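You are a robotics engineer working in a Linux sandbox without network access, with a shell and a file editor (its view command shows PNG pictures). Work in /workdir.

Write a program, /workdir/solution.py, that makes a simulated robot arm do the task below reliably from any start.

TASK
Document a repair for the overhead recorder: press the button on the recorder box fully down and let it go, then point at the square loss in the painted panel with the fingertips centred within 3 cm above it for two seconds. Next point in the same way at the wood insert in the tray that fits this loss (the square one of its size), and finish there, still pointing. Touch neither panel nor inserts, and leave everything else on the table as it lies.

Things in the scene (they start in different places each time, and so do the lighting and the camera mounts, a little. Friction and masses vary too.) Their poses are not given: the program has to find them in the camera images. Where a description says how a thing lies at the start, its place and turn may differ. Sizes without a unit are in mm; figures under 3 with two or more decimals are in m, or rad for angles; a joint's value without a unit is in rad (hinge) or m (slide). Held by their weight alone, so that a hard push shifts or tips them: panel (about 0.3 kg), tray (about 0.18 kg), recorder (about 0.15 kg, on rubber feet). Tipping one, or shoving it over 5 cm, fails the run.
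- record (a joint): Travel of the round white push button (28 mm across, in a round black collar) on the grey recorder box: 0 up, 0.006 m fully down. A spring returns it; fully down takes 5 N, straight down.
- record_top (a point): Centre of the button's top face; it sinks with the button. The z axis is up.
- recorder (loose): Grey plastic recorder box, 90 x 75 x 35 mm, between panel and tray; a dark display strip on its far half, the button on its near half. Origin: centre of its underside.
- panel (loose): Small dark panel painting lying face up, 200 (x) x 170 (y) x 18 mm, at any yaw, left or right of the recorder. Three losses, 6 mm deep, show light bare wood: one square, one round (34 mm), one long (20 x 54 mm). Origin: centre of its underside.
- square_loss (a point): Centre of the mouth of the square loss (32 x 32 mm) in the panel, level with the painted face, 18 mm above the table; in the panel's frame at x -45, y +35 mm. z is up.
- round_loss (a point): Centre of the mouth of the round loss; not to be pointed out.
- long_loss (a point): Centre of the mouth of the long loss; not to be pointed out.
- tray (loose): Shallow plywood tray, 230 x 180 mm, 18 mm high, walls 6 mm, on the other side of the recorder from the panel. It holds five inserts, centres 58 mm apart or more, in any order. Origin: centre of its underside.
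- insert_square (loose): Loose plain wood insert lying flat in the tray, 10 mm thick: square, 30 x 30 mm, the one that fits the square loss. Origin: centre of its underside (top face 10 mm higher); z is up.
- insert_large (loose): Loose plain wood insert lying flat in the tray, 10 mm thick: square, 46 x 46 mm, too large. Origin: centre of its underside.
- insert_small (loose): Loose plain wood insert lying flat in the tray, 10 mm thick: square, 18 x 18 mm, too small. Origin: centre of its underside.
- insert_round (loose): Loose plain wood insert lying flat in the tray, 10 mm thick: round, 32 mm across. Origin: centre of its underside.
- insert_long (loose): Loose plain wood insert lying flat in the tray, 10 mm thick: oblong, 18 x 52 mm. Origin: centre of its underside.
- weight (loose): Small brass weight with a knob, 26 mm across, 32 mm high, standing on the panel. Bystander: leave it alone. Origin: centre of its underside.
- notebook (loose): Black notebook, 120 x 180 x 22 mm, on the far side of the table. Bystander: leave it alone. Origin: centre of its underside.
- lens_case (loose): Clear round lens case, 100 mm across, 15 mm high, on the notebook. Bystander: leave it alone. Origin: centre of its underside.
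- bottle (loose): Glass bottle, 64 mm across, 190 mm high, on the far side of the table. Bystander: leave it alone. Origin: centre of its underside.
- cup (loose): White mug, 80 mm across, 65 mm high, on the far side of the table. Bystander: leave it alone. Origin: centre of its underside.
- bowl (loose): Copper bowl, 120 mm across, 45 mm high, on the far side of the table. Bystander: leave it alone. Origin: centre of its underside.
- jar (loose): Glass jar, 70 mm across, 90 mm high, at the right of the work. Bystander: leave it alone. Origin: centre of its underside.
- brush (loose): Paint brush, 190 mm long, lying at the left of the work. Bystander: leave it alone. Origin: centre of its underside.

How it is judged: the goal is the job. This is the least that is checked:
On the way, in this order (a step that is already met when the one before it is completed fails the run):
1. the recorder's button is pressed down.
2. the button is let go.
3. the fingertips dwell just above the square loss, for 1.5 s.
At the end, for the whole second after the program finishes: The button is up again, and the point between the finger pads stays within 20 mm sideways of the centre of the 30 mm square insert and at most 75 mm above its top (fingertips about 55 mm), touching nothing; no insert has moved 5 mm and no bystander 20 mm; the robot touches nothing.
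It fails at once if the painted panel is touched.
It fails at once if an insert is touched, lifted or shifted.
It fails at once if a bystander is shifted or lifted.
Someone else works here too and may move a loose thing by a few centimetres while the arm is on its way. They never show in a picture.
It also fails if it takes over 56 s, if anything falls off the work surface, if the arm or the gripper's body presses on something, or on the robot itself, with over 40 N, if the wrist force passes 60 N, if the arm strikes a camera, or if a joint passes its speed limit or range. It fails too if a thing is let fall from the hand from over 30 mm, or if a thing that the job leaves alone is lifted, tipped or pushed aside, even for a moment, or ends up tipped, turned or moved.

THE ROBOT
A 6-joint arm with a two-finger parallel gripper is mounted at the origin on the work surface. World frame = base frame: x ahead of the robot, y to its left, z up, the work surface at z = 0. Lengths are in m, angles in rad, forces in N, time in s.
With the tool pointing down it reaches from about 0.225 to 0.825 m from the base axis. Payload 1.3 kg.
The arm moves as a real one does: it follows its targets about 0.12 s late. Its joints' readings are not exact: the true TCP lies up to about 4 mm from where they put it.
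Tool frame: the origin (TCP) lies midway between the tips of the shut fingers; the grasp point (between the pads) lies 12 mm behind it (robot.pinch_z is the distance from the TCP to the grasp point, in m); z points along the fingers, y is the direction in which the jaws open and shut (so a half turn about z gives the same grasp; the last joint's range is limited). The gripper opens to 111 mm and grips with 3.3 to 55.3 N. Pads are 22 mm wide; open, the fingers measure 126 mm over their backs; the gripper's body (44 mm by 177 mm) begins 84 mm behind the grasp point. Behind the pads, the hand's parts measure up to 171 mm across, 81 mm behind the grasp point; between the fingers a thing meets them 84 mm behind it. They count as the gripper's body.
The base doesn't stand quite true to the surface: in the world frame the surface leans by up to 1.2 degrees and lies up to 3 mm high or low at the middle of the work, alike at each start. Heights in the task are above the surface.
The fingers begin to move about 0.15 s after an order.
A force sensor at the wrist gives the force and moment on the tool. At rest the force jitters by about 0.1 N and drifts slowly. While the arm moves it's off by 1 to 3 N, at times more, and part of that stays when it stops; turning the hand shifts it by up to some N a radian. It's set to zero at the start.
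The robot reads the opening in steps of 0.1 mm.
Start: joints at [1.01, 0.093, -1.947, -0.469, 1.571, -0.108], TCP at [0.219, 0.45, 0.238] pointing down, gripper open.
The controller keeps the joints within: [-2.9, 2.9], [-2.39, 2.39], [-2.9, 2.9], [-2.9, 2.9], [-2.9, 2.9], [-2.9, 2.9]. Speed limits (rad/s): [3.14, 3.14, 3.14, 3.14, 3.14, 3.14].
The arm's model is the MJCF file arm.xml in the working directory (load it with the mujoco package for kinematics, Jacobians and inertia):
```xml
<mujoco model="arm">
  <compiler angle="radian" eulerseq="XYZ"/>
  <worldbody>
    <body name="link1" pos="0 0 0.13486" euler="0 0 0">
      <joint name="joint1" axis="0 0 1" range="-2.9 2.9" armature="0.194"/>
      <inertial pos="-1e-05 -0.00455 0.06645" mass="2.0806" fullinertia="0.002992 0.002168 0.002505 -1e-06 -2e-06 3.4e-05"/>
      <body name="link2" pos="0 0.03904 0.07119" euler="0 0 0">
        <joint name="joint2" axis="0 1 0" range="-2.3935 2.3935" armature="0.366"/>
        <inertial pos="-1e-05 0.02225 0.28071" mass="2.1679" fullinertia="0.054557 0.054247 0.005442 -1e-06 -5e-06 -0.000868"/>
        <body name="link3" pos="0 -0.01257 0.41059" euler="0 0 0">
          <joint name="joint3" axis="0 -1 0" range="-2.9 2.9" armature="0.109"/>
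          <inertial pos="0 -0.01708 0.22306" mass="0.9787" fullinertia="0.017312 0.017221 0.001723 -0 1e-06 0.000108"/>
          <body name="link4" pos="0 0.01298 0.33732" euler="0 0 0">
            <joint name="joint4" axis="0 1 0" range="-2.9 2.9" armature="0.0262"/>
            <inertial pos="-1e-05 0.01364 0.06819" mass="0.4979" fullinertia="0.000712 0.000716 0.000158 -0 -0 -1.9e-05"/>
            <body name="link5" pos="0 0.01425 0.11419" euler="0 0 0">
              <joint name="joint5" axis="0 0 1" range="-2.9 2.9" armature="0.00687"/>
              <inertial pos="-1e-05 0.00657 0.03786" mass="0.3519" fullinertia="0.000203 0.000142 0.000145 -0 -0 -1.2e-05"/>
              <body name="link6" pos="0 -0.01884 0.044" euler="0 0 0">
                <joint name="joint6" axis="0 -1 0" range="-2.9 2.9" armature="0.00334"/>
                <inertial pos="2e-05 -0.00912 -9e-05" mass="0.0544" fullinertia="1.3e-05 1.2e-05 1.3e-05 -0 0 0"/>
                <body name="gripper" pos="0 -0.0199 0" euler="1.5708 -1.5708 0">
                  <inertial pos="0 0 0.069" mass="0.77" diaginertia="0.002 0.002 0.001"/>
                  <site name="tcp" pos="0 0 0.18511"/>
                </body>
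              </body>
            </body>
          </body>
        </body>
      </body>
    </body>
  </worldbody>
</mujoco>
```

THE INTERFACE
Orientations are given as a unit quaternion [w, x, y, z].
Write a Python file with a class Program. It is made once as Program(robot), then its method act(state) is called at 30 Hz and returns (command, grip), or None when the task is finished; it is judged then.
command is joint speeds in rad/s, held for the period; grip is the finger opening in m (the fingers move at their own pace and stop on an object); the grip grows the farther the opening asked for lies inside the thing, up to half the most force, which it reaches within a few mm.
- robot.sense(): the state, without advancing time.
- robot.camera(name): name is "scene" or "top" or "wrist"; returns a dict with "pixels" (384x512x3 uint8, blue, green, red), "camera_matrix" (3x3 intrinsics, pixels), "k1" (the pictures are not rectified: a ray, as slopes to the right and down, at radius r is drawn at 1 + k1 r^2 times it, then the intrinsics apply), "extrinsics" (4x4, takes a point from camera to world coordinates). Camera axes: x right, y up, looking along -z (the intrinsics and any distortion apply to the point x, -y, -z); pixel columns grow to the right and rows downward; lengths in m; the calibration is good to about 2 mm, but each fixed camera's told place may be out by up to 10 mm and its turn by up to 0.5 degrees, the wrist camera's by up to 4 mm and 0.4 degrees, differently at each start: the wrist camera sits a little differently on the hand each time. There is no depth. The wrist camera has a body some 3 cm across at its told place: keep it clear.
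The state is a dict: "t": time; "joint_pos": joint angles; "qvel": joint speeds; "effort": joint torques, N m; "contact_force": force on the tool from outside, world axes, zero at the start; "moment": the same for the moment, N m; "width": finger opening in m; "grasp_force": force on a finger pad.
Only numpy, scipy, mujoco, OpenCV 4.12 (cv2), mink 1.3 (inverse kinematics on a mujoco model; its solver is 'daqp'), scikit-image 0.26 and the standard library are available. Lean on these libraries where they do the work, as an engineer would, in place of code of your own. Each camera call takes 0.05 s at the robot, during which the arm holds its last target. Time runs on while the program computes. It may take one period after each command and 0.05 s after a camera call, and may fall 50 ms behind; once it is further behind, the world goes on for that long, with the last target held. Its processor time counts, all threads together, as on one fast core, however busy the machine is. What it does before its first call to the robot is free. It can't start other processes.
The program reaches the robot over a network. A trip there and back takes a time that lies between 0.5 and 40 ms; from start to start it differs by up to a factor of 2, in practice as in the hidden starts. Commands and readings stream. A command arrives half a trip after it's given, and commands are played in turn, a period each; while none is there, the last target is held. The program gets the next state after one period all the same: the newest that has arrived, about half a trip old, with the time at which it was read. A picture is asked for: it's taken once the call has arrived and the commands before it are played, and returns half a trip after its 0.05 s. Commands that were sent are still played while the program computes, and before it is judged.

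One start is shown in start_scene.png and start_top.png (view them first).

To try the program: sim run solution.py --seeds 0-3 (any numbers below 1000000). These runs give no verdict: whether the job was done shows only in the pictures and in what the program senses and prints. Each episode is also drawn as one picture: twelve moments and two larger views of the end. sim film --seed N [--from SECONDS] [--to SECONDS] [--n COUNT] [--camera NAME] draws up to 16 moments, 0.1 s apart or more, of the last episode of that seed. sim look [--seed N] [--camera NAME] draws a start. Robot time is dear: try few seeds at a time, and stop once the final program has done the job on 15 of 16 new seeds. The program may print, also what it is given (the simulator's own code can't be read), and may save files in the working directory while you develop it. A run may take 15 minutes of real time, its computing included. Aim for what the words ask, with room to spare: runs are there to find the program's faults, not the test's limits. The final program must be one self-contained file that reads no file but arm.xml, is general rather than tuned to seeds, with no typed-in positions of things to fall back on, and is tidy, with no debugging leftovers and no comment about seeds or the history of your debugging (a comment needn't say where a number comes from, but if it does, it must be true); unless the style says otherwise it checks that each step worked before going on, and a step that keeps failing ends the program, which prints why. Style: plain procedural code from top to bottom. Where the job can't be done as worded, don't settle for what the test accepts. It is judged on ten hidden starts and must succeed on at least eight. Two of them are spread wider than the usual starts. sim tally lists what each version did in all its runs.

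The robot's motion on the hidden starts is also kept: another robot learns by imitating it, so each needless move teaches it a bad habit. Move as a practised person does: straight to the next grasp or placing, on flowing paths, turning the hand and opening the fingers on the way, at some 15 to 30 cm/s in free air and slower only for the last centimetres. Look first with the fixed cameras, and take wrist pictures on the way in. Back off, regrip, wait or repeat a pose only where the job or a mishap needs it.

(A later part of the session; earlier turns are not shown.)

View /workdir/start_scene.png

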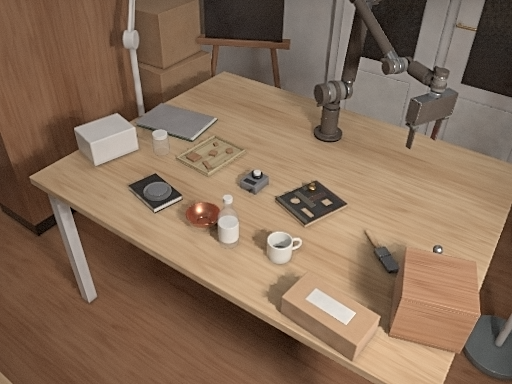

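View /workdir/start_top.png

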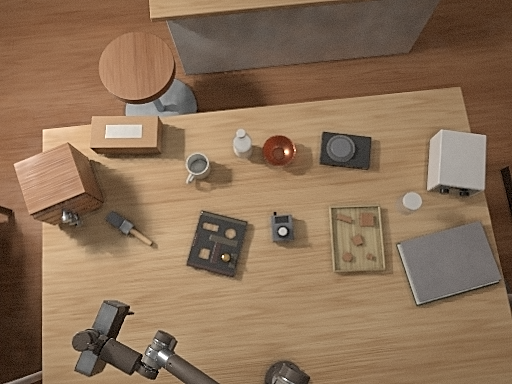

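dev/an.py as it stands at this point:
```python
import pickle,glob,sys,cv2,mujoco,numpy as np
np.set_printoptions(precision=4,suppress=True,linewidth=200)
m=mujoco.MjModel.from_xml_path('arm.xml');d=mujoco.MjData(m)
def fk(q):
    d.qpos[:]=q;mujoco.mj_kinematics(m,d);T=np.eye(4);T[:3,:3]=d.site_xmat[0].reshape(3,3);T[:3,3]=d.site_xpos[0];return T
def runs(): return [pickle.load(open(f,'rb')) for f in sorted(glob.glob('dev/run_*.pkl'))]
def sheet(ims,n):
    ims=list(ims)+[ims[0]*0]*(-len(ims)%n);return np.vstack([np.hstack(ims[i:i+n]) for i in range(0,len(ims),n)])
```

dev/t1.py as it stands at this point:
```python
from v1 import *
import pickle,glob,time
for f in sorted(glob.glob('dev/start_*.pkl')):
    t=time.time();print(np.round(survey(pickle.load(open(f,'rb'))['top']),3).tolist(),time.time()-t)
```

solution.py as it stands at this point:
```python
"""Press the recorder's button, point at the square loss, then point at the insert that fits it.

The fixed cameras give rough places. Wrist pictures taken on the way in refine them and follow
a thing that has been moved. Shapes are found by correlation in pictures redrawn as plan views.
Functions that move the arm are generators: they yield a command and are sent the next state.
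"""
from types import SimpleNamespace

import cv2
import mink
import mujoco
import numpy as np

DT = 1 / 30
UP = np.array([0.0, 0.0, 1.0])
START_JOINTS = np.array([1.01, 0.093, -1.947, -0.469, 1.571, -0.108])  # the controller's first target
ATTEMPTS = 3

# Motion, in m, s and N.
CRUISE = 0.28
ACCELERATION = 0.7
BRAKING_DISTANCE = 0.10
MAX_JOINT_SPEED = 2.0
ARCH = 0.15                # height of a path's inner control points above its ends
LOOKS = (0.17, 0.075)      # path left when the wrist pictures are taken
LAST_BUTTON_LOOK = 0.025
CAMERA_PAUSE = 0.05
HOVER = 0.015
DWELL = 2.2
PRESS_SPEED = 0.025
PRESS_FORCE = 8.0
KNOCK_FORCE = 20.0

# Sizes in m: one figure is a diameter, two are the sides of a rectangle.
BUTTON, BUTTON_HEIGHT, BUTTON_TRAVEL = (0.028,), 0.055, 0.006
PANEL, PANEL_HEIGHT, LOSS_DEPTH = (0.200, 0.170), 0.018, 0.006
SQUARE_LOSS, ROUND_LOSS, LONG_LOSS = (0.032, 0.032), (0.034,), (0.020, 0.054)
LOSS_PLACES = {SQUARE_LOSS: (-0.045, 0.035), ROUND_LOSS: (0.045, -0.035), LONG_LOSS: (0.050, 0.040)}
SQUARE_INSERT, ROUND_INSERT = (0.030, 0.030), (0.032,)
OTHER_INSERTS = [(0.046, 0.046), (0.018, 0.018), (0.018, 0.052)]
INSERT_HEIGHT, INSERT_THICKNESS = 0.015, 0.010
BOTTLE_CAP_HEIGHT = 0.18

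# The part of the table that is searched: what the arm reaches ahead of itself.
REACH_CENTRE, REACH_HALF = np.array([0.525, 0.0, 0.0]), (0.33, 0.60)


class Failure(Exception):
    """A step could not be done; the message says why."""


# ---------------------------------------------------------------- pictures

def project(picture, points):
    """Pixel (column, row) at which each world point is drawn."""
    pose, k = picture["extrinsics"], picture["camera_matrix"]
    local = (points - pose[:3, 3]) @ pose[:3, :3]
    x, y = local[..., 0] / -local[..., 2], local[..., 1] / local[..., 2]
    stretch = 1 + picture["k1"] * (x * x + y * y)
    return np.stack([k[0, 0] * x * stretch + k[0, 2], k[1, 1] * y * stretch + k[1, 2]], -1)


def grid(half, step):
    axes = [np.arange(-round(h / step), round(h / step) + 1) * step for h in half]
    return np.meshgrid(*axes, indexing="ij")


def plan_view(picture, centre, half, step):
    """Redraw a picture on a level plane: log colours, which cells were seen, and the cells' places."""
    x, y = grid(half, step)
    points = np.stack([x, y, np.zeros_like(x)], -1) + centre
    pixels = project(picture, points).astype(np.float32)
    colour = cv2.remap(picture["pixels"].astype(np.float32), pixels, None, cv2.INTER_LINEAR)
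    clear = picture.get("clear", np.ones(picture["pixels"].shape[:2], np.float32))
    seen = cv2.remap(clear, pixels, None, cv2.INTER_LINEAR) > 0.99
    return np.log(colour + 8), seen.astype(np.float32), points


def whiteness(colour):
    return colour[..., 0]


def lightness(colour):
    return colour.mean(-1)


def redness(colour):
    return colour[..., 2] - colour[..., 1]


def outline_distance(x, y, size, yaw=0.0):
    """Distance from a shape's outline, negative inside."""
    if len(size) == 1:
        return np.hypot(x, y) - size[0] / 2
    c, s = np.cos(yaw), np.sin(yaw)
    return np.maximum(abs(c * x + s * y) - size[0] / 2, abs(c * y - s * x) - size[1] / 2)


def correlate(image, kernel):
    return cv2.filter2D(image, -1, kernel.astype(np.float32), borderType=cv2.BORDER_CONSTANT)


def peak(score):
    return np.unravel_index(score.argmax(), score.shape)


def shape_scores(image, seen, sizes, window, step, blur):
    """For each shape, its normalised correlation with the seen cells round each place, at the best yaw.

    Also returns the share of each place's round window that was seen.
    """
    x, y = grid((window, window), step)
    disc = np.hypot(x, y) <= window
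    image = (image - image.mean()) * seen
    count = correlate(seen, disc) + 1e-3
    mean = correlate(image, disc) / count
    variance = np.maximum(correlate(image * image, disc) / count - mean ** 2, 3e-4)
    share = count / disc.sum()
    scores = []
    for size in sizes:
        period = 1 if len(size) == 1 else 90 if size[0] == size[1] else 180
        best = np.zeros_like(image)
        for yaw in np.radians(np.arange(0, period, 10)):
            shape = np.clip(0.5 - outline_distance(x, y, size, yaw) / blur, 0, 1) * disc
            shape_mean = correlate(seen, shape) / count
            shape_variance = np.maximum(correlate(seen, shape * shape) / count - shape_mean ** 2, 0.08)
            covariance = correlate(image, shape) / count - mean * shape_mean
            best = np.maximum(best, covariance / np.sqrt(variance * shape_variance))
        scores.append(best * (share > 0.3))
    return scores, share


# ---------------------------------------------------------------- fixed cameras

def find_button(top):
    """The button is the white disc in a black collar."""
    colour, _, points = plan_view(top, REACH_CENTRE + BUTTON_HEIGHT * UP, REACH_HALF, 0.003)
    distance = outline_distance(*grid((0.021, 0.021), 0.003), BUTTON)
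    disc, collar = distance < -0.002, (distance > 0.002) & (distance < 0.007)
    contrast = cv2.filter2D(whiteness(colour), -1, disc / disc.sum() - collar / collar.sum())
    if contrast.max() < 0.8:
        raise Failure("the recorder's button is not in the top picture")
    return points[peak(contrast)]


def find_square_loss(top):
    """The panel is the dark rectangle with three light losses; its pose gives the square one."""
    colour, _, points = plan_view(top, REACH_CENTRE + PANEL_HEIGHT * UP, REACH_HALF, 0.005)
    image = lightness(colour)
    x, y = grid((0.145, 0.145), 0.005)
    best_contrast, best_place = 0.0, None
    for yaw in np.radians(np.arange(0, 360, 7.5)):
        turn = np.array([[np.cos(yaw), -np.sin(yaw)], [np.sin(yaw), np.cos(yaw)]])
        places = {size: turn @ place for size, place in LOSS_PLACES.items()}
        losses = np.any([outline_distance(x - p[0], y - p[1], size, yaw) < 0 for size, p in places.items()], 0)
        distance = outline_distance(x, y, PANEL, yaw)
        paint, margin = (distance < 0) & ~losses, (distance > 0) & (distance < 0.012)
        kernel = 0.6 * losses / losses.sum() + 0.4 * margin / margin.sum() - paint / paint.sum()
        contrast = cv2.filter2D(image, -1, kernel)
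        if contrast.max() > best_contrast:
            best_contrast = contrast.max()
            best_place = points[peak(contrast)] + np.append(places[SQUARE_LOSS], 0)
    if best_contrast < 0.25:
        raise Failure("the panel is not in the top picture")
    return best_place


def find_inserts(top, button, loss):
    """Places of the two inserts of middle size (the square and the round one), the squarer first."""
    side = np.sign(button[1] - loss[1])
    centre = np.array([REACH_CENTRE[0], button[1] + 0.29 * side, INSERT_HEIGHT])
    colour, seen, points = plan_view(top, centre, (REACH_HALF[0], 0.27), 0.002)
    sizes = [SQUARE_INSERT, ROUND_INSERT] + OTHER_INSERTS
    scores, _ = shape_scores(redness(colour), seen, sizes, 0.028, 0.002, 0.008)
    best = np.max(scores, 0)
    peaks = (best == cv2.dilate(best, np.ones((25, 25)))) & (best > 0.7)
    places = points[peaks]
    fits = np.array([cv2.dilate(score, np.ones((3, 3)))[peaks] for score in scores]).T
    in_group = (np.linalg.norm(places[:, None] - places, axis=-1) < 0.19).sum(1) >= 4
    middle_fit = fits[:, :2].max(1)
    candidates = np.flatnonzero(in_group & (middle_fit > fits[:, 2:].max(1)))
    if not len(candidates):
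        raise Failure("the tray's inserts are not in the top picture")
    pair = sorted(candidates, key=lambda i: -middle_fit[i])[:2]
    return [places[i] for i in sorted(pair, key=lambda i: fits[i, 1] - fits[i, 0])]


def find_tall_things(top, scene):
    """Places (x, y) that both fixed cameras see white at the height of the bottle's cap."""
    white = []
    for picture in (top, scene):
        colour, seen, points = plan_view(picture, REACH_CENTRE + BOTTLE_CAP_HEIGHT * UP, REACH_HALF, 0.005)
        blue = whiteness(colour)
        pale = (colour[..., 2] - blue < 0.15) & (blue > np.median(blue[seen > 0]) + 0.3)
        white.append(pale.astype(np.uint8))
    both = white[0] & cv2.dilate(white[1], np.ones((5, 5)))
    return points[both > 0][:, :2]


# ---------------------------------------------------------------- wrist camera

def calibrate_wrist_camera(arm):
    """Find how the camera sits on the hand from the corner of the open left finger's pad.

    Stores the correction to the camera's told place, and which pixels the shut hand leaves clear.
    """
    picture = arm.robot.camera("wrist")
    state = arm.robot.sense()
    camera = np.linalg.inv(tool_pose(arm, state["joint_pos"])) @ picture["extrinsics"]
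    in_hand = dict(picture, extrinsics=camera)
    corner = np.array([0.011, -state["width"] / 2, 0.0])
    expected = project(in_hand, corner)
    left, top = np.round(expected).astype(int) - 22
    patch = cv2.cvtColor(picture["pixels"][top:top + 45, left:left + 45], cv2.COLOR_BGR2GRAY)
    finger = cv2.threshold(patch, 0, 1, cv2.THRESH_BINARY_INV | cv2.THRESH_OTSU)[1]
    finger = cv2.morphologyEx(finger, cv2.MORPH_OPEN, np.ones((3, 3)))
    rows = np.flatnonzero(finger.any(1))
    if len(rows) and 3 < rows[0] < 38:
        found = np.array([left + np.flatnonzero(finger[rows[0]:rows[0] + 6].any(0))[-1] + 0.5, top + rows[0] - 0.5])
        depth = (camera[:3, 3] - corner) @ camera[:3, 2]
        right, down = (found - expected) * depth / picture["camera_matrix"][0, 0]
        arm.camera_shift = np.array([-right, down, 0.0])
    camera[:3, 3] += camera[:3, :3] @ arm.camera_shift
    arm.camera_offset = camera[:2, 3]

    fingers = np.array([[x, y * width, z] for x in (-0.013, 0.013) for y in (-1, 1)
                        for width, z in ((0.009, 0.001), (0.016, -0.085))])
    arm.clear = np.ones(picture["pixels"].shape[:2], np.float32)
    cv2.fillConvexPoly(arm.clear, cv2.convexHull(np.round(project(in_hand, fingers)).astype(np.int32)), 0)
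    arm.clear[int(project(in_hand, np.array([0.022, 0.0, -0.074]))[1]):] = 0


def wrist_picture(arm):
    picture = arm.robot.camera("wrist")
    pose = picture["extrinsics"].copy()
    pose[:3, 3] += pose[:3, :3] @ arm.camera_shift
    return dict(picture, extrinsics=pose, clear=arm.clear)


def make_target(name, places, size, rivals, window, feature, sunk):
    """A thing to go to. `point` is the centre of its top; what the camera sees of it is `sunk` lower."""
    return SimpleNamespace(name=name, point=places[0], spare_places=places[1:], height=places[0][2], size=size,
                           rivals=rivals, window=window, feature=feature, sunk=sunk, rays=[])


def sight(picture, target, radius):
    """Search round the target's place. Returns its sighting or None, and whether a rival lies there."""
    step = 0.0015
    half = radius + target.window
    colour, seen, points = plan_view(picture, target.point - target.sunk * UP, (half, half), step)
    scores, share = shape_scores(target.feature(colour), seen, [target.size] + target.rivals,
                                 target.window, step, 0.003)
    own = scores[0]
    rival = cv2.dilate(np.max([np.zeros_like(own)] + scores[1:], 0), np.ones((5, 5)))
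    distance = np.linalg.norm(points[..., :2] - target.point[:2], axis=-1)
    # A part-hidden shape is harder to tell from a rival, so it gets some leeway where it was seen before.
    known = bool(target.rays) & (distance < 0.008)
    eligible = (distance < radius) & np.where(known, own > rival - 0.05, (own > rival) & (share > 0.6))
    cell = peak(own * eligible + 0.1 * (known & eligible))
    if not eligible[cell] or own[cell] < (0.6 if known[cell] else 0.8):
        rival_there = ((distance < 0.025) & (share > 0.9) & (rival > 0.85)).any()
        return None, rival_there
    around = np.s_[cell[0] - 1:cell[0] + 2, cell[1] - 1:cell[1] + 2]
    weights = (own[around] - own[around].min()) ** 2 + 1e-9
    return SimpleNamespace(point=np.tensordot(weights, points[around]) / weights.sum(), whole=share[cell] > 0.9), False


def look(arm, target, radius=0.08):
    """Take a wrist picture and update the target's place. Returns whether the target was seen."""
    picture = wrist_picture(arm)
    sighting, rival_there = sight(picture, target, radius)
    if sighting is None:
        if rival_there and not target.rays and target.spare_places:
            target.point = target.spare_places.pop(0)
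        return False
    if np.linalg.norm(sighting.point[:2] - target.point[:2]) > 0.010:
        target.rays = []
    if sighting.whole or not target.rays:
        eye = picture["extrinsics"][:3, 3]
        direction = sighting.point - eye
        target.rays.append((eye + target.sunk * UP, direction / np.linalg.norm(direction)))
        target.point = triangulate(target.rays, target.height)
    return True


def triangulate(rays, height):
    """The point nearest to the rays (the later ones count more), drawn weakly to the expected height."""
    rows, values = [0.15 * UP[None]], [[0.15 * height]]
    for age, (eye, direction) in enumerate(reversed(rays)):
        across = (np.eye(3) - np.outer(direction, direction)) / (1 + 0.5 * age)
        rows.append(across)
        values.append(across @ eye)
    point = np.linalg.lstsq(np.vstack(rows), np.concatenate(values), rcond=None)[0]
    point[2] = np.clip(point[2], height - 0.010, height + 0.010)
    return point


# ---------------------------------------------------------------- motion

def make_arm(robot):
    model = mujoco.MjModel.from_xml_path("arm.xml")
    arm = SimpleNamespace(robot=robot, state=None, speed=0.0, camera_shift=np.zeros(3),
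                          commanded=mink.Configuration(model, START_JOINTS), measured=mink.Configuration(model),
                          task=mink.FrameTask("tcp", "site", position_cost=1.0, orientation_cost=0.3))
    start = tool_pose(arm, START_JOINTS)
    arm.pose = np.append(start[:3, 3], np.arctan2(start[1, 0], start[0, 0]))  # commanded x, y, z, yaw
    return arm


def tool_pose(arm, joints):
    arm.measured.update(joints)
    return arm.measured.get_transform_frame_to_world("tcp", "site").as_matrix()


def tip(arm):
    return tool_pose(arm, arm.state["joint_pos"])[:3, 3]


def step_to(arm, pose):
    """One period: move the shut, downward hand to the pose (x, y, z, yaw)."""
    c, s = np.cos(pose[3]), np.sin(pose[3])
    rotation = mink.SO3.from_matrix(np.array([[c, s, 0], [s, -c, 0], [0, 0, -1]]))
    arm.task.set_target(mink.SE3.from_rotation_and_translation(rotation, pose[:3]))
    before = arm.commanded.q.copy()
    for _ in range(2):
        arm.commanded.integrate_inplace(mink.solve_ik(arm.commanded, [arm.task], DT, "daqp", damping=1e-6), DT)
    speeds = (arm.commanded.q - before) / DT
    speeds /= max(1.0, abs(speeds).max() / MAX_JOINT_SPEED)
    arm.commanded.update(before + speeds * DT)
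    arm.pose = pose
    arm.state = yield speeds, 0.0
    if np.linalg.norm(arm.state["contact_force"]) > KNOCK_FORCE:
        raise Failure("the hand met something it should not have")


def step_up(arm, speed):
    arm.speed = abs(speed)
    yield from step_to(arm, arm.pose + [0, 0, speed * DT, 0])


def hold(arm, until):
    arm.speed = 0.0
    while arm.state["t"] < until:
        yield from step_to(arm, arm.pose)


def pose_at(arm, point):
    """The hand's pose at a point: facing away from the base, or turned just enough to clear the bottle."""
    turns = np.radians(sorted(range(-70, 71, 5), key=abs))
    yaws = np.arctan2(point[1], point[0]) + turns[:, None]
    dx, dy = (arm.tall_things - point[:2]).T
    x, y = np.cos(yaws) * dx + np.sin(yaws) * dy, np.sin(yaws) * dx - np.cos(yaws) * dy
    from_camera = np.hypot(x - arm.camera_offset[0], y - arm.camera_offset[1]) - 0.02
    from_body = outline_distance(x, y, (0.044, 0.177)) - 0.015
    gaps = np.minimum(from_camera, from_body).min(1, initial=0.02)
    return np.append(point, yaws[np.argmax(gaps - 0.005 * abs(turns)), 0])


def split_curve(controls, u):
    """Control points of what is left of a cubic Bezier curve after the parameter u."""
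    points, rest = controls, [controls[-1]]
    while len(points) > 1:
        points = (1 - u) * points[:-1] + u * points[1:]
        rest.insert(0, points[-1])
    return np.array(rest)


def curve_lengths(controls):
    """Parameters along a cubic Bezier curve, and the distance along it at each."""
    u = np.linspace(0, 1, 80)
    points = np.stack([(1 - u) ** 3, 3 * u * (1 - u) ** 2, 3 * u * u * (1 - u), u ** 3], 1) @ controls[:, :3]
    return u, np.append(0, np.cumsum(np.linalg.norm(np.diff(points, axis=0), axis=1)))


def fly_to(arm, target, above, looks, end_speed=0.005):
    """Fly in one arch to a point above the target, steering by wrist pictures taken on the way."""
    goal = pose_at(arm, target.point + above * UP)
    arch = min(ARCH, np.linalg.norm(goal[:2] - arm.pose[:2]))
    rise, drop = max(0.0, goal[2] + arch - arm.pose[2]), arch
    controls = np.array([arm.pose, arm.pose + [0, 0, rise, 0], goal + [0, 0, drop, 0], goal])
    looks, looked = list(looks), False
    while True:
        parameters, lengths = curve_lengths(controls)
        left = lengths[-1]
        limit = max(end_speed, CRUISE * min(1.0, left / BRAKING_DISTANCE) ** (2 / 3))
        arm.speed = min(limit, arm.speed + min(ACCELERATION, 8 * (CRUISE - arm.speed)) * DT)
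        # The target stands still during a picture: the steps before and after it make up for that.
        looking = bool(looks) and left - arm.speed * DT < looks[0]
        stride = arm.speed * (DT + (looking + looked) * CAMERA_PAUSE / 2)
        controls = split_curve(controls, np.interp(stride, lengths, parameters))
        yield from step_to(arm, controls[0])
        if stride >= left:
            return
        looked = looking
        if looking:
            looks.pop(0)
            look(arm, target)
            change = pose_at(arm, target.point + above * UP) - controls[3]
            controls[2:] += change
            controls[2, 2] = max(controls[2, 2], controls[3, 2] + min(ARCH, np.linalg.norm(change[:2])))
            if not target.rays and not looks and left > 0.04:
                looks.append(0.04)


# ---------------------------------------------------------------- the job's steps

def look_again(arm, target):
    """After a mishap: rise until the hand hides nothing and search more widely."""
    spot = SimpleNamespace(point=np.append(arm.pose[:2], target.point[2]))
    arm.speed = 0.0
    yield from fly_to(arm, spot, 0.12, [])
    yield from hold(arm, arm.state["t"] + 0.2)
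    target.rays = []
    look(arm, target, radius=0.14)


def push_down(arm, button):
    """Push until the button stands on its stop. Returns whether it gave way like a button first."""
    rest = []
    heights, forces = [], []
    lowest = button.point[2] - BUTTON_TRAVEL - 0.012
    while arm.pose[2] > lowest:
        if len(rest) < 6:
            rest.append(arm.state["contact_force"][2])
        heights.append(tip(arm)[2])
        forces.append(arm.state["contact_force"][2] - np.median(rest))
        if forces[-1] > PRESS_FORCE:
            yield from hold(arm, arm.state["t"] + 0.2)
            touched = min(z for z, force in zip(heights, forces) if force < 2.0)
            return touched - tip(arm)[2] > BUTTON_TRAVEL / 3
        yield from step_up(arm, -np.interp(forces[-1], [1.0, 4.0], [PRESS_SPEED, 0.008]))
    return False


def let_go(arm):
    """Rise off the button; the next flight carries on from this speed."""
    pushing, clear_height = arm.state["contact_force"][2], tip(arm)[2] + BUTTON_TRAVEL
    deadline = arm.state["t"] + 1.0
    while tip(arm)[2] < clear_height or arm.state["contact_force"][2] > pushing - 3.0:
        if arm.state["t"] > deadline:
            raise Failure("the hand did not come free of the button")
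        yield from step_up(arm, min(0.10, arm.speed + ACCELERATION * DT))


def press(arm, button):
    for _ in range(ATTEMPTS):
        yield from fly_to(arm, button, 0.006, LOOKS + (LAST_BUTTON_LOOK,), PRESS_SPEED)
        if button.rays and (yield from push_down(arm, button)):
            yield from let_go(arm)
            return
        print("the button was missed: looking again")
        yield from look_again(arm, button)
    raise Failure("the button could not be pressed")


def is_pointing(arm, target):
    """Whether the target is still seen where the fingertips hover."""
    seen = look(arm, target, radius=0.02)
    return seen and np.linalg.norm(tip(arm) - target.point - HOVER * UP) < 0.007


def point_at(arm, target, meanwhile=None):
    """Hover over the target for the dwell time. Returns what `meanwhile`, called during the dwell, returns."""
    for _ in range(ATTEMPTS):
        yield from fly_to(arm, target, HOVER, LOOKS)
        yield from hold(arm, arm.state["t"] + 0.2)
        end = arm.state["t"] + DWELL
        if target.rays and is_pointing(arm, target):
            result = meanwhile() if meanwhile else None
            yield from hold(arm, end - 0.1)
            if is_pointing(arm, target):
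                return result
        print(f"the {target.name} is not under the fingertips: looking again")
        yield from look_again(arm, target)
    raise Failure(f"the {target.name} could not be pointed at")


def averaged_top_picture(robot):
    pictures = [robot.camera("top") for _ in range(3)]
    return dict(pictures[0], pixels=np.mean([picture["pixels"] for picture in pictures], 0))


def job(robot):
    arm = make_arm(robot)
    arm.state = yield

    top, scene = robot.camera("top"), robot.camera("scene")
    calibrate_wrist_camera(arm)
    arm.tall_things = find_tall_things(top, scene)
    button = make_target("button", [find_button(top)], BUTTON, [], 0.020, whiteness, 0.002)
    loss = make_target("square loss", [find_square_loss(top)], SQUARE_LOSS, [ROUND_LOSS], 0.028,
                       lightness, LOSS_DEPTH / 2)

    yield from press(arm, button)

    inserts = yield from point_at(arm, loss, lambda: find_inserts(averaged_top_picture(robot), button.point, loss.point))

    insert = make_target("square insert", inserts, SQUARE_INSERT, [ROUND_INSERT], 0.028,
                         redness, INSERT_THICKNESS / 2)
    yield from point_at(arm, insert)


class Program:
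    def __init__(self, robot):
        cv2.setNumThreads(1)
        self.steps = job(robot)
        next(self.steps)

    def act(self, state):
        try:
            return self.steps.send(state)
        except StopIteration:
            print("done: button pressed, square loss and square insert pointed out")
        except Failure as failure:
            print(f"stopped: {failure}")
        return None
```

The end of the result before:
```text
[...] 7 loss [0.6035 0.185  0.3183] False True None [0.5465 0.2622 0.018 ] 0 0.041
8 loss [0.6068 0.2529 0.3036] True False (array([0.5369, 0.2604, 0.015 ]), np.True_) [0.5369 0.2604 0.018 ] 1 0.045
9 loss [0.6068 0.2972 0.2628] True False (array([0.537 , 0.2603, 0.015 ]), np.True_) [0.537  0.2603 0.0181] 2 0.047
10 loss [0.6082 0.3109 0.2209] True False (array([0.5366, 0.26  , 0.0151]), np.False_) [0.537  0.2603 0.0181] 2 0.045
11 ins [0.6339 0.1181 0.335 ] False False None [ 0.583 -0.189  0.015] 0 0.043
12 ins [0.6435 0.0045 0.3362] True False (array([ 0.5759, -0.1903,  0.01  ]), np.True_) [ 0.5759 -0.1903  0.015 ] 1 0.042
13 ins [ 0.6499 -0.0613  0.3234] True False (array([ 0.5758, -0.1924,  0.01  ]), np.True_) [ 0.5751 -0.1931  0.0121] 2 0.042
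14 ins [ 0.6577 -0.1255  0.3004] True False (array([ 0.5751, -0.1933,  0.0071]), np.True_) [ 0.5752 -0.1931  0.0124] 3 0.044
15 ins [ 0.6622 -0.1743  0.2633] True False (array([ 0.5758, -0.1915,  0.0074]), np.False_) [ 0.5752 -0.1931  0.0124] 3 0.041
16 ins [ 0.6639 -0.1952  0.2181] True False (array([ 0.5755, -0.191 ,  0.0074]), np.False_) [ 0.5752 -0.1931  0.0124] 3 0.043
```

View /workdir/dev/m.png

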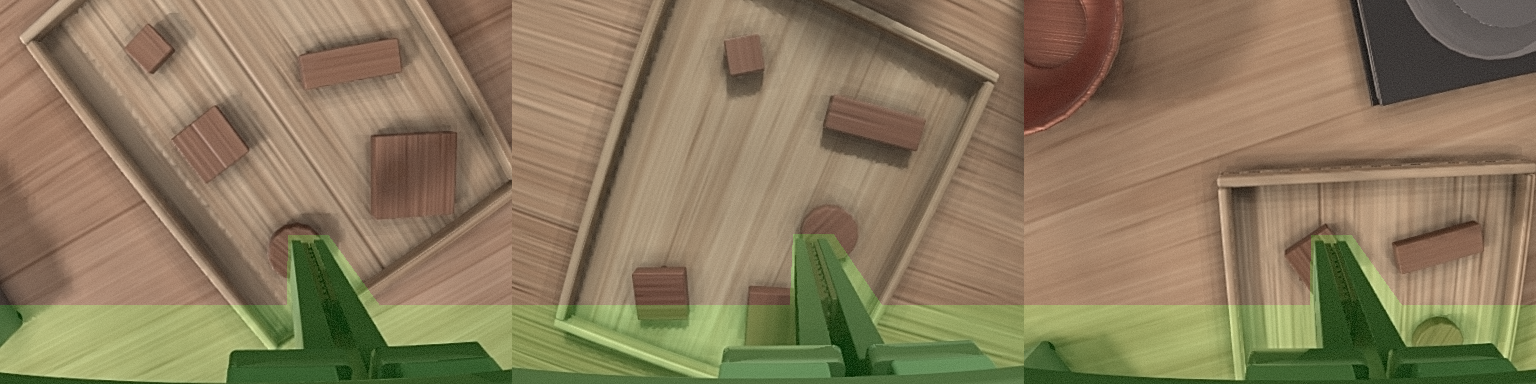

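```bash
cd /workdir; python - <<'E'
s=open('solution.py').read()
a=s.index('def correlate(');b=s.index('def peak(')
s=s[:a]+s[b:]
a=s.index('def shape_scores(');b=s.index('# ---------------------------------------------------------------- fixed')
s=s[:a]+'''def shape_scores(image, seen, sizes, window, step, blur):
    """For each shape, its normalised correlation with the seen cells round each place.

    The best of all yaws and of slightly different scales counts, since side faces add to a block
    and walls hide part of a hollow. Also returns the share of each place's window that was seen.
    """
    x, y = (axis.astype(np.float32) for axis in grid((window, window), step))
    disc = (np.hypot(x, y) <= window).astype(np.float32)
    pad = len(disc) // 2
    padded = [fft.next_fast_len(n + pad, real=True) for n in image.shape]
    image = (image - image.mean()) * seen
    ones, values, squares = fft.rfft2(np.array([seen, image, image * image]), padded)

    def sums(spectrum, kernels):
        return fft.irfft2(spectrum * kernels, padded)[..., pad:pad + image.shape[0], pad:pad + image.shape[1]]

    whole = fft.rfft2(disc, padded)
    count = np.maximum(sums(ones, whole), 1)
    mean = sums(values, whole) / count
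    variance = np.maximum(sums(squares, whole) / count - mean ** 2, 3e-4)
    share = count / disc.sum()
    scores = []
    for size in sizes:
        period = 1 if len(size) == 1 else 90 if size[0] == size[1] else 180
        distances = [outline_distance(x, y, np.multiply(size, scale), yaw)
                     for yaw in np.radians(np.arange(0, period, 15)) for scale in (0.92, 1.0, 1.08)]
        shapes = np.clip(0.5 - np.array(distances, np.float32) / blur, 0, 1) * disc
        spectra = fft.rfft2(shapes, padded)
        shape_mean = sums(ones, spectra) / count
        shape_variance = np.maximum(sums(ones, fft.rfft2(shapes ** 2, padded)) / count - shape_mean ** 2, 0.07)
        covariance = sums(values, spectra) / count - mean * shape_mean
        scores.append((covariance / np.sqrt(variance * shape_variance)).max(0) * (share > 0.3))
    return scores, share


'''+s[b:]
s=s.replace("import numpy as np\n","import numpy as np\nfrom scipy import fft\n").replace("step = 0.0015","step = 0.002")
s=s.replace("[0.022, 0.0, -0.074]","[0.012, 0.0, -0.074]").replace("(0.028,), 0.055,","(0.028,), 0.058,").replace("whiteness, 0.002","whiteness, 0.005")
s=s.replace("target.point = target.spare_places.pop(0)","target.spare_places.append(target.point)\n            target.point = target.spare_places.pop(0)")
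open('solution.py','w').write(s)
E
cat > dev/a5.py <<'E'
import sys;sys.path.insert(0,'.')
from an import *
import solution as S,time
from types import SimpleNamespace as N
cv2.setNumThreads(1)
truth=[dict(l=(.603,.130),s=(.570,-.254),r=(.497,-.265)),dict(l=(.597,-.356),s=(.511,.264),r=(.577,.187)),dict(l=(.537,.260),s=(.575,-.193),r=(.498,-.247))]
for R,tr in zip(runs()[:3],truth):
    pics=R['pics'];cur=[pics[2][2]]
    arm=S.make_arm(N(camera=lambda n:cur[0],sense=lambda:R['states'][1]));S.calibrate_wrist_camera(arm);print(np.argmax(arm.clear[:,0]==0))
    for k,(n,i,c) in enumerate(pics[3:]):
        cur[0]=c;p=S.wrist_picture(arm);o=''
        for key,z,f,sz in (('l',.014,S.lightness,[S.SQUARE_LOSS,S.ROUND_LOSS]),('s',.008,S.redness,[S.SQUARE_INSERT,S.ROUND_INSERT]),('r',.008,S.redness,[S.SQUARE_INSERT,S.ROUND_INSERT])):
            col,seen,P=S.plan_view(p,np.array([*tr[key],z]),(.108,.108),.002);t=time.time()
            sc,sh=S.shape_scores(f(col),seen,sz,.028,.002,.003);t=time.time()-t;w=np.s_[50:59,50:59]
            o+=('%s %.2f %+.3f sh%.2f | '%(key,sc[0][w].max(),sc[0][w].max()-sc[1][w].max(),sh[54,54])) if sh[54,54]>.3 else ' '*23
        print(k,o,'%.3f'%t)
Ds=[pickle.load(open(f,'rb')) for f in sorted(glob.glob('dev/start_*.pkl'))];tiles=[]
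for D in Ds:
    t=time.time();b=S.find_button(D['top']);l=S.find_square_loss(D['top']);print(S.find_inserts(D['top'],b,l),time.time()-t)
    im=D['top']['pixels'].copy();tt=S.find_tall_things(D['top'],D['scene'])
    for u in S.project(D['top'],np.c_[tt,tt[:,0]*0+.18]): im[int(u[1]),min(511,int(u[0]))]=(0,0,255)
    tiles.append(im[80:330])
cv2.imwrite('dev/m.png',sheet(tiles,3))
E
python dev/a5.py
```

View /workdir/dev/m.png

```text
338
0 l 0.91 +0.018 sh0.81 |                                                0.005
1 l 0.91 +0.036 sh0.97 |                                                0.006
2 l 0.77 +0.024 sh1.00 |                                                0.006
3 l 0.60 +0.016 sh1.00 |                                                0.006
4 l 0.69 +0.018 sh0.69 |                                                0.006
5                                                                       0.008
6 l 0.64 +0.024 sh1.00 |                                                0.009
7 l 0.82 +0.022 sh1.00 |                                                0.006
8 l 0.89 +0.024 sh1.00 |                                                0.006
9 l 0.90 +0.031 sh0.91 |                                                0.008
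10 l 0.85 +0.037 sh0.54 |                                                0.006
11 l 0.76 +0.025 sh1.00 |                                                0.006
12 l 0.73 +0.042 sh0.49 | s 0.90 +0.058 sh1.00 | r 0.88 -0.046 sh1.00 |  0.006
13                        s 0.92 +0.035 sh1.00 | r 0.89 -0.059 sh1.00 |  0.006
14                        s 0.93 +0.026 sh1.00 | r 0.90 -0.057 sh1.00 |  0.006
15                        s 0.93 +0.047 sh1.00 | r 0.89 -0.056 sh0.80 |  0.007
16                        s 0.91 +0.052 sh1.00 | r 0.84 -0.084 sh0.64 |  0.007
337
0                        s 0.94 +0.033 sh1.00 | r 0.92 -0.042 sh1.00 |  0.008
1                        s 0.94 +0.046 sh1.00 | r 0.92 -0.052 sh1.00 |  0.005
2                                               r 0.89 -0.058 sh1.00 |  0.006
3                                               r 0.91 -0.021 sh0.54 |  0.006
4                                                                       0.005
5                                                                       0.005
6 l 0.96 +0.021 sh0.66 |                                                0.005
7 l 0.89 +0.022 sh1.00 |                                                0.005
8 l 0.93 +0.024 sh1.00 |                                                0.005
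9 l 0.94 +0.018 sh1.00 |                                                0.005
10 l 0.94 +0.018 sh0.82 |                                                0.007
11                                                                       0.007
12                        s 0.95 +0.030 sh0.61 | r 0.90 -0.058 sh1.00 |  0.008
13                        s 0.94 +0.045 sh1.00 | r 0.92 -0.053 sh1.00 |  0.008
14                        s 0.96 +0.050 sh1.00 | r 0.92 -0.040 sh1.00 |  0.008
15                        s 0.95 +0.050 sh1.00 | r 0.93 -0.040 sh1.00 |  0.006
16                        s 0.92 +0.057 sh1.00 | r 0.92 -0.038 sh0.66 |  0.007
337
0 l 0.95 +0.038 sh0.89 |                                                0.007
1 l 0.92 +0.029 sh0.87 |                                                0.006
2 l 0.78 +0.003 sh1.00 |                                                0.008
3                                                                       0.007
4                                                                       0.006
5                                                                       0.008
6 l 0.83 +0.017 sh1.00 |                                                0.006
7 l 0.89 +0.010 sh1.00 |                                                0.007
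8 l 0.94 +0.022 sh1.00 |                                                0.007
9 l 0.92 +0.025 sh0.97 |                                                0.006
10 l 0.93 +0.015 sh0.63 |                                                0.009
11 l 0.85 +0.016 sh1.00 |                                                0.007
12                        s 0.95 +0.059 sh1.00 | r 0.91 -0.038 sh0.49 |  0.007
13                        s 0.96 +0.046 sh1.00 | r 0.88 -0.057 sh1.00 |  0.006
14                        s 0.96 +0.049 sh1.00 | r 0.87 -0.066 sh1.00 |  0.006
15                        s 0.94 +0.045 sh0.76 | r 0.85 -0.065 sh0.92 |  0.006
16                        s 0.94 +0.083 sh0.50 | r 0.89 -0.046 sh0.39 |  0.006
[array([0.501, 0.276, 0.015]), array([0.567, 0.198, 0.015])] 0.4351198673248291
[array([ 0.573, -0.251,  0.015]), array([ 0.499, -0.263,  0.015])] 0.3208582401275635
[array([0.635, 0.118, 0.015]), array([0.497, 0.132, 0.015])] 0.3173823356628418
[array([0.517, 0.347, 0.015]), array([0.499, 0.281, 0.015])] 0.30682945251464844
[array([ 0.467, -0.325,  0.015]), array([ 0.351, -0.225,  0.015])] 0.30957651138305664
[array([ 0.583, -0.189,  0.015]), array([ 0.505, -0.245,  0.015])] 0.33151817321777344
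[array([0.555, 0.26 , 0.015]), array([0.427, 0.232, 0.015])] 0.33583974838256836
[array([ 0.557, -0.315,  0.015]), array([ 0.619, -0.361,  0.015])] 0.37085390090942383
```

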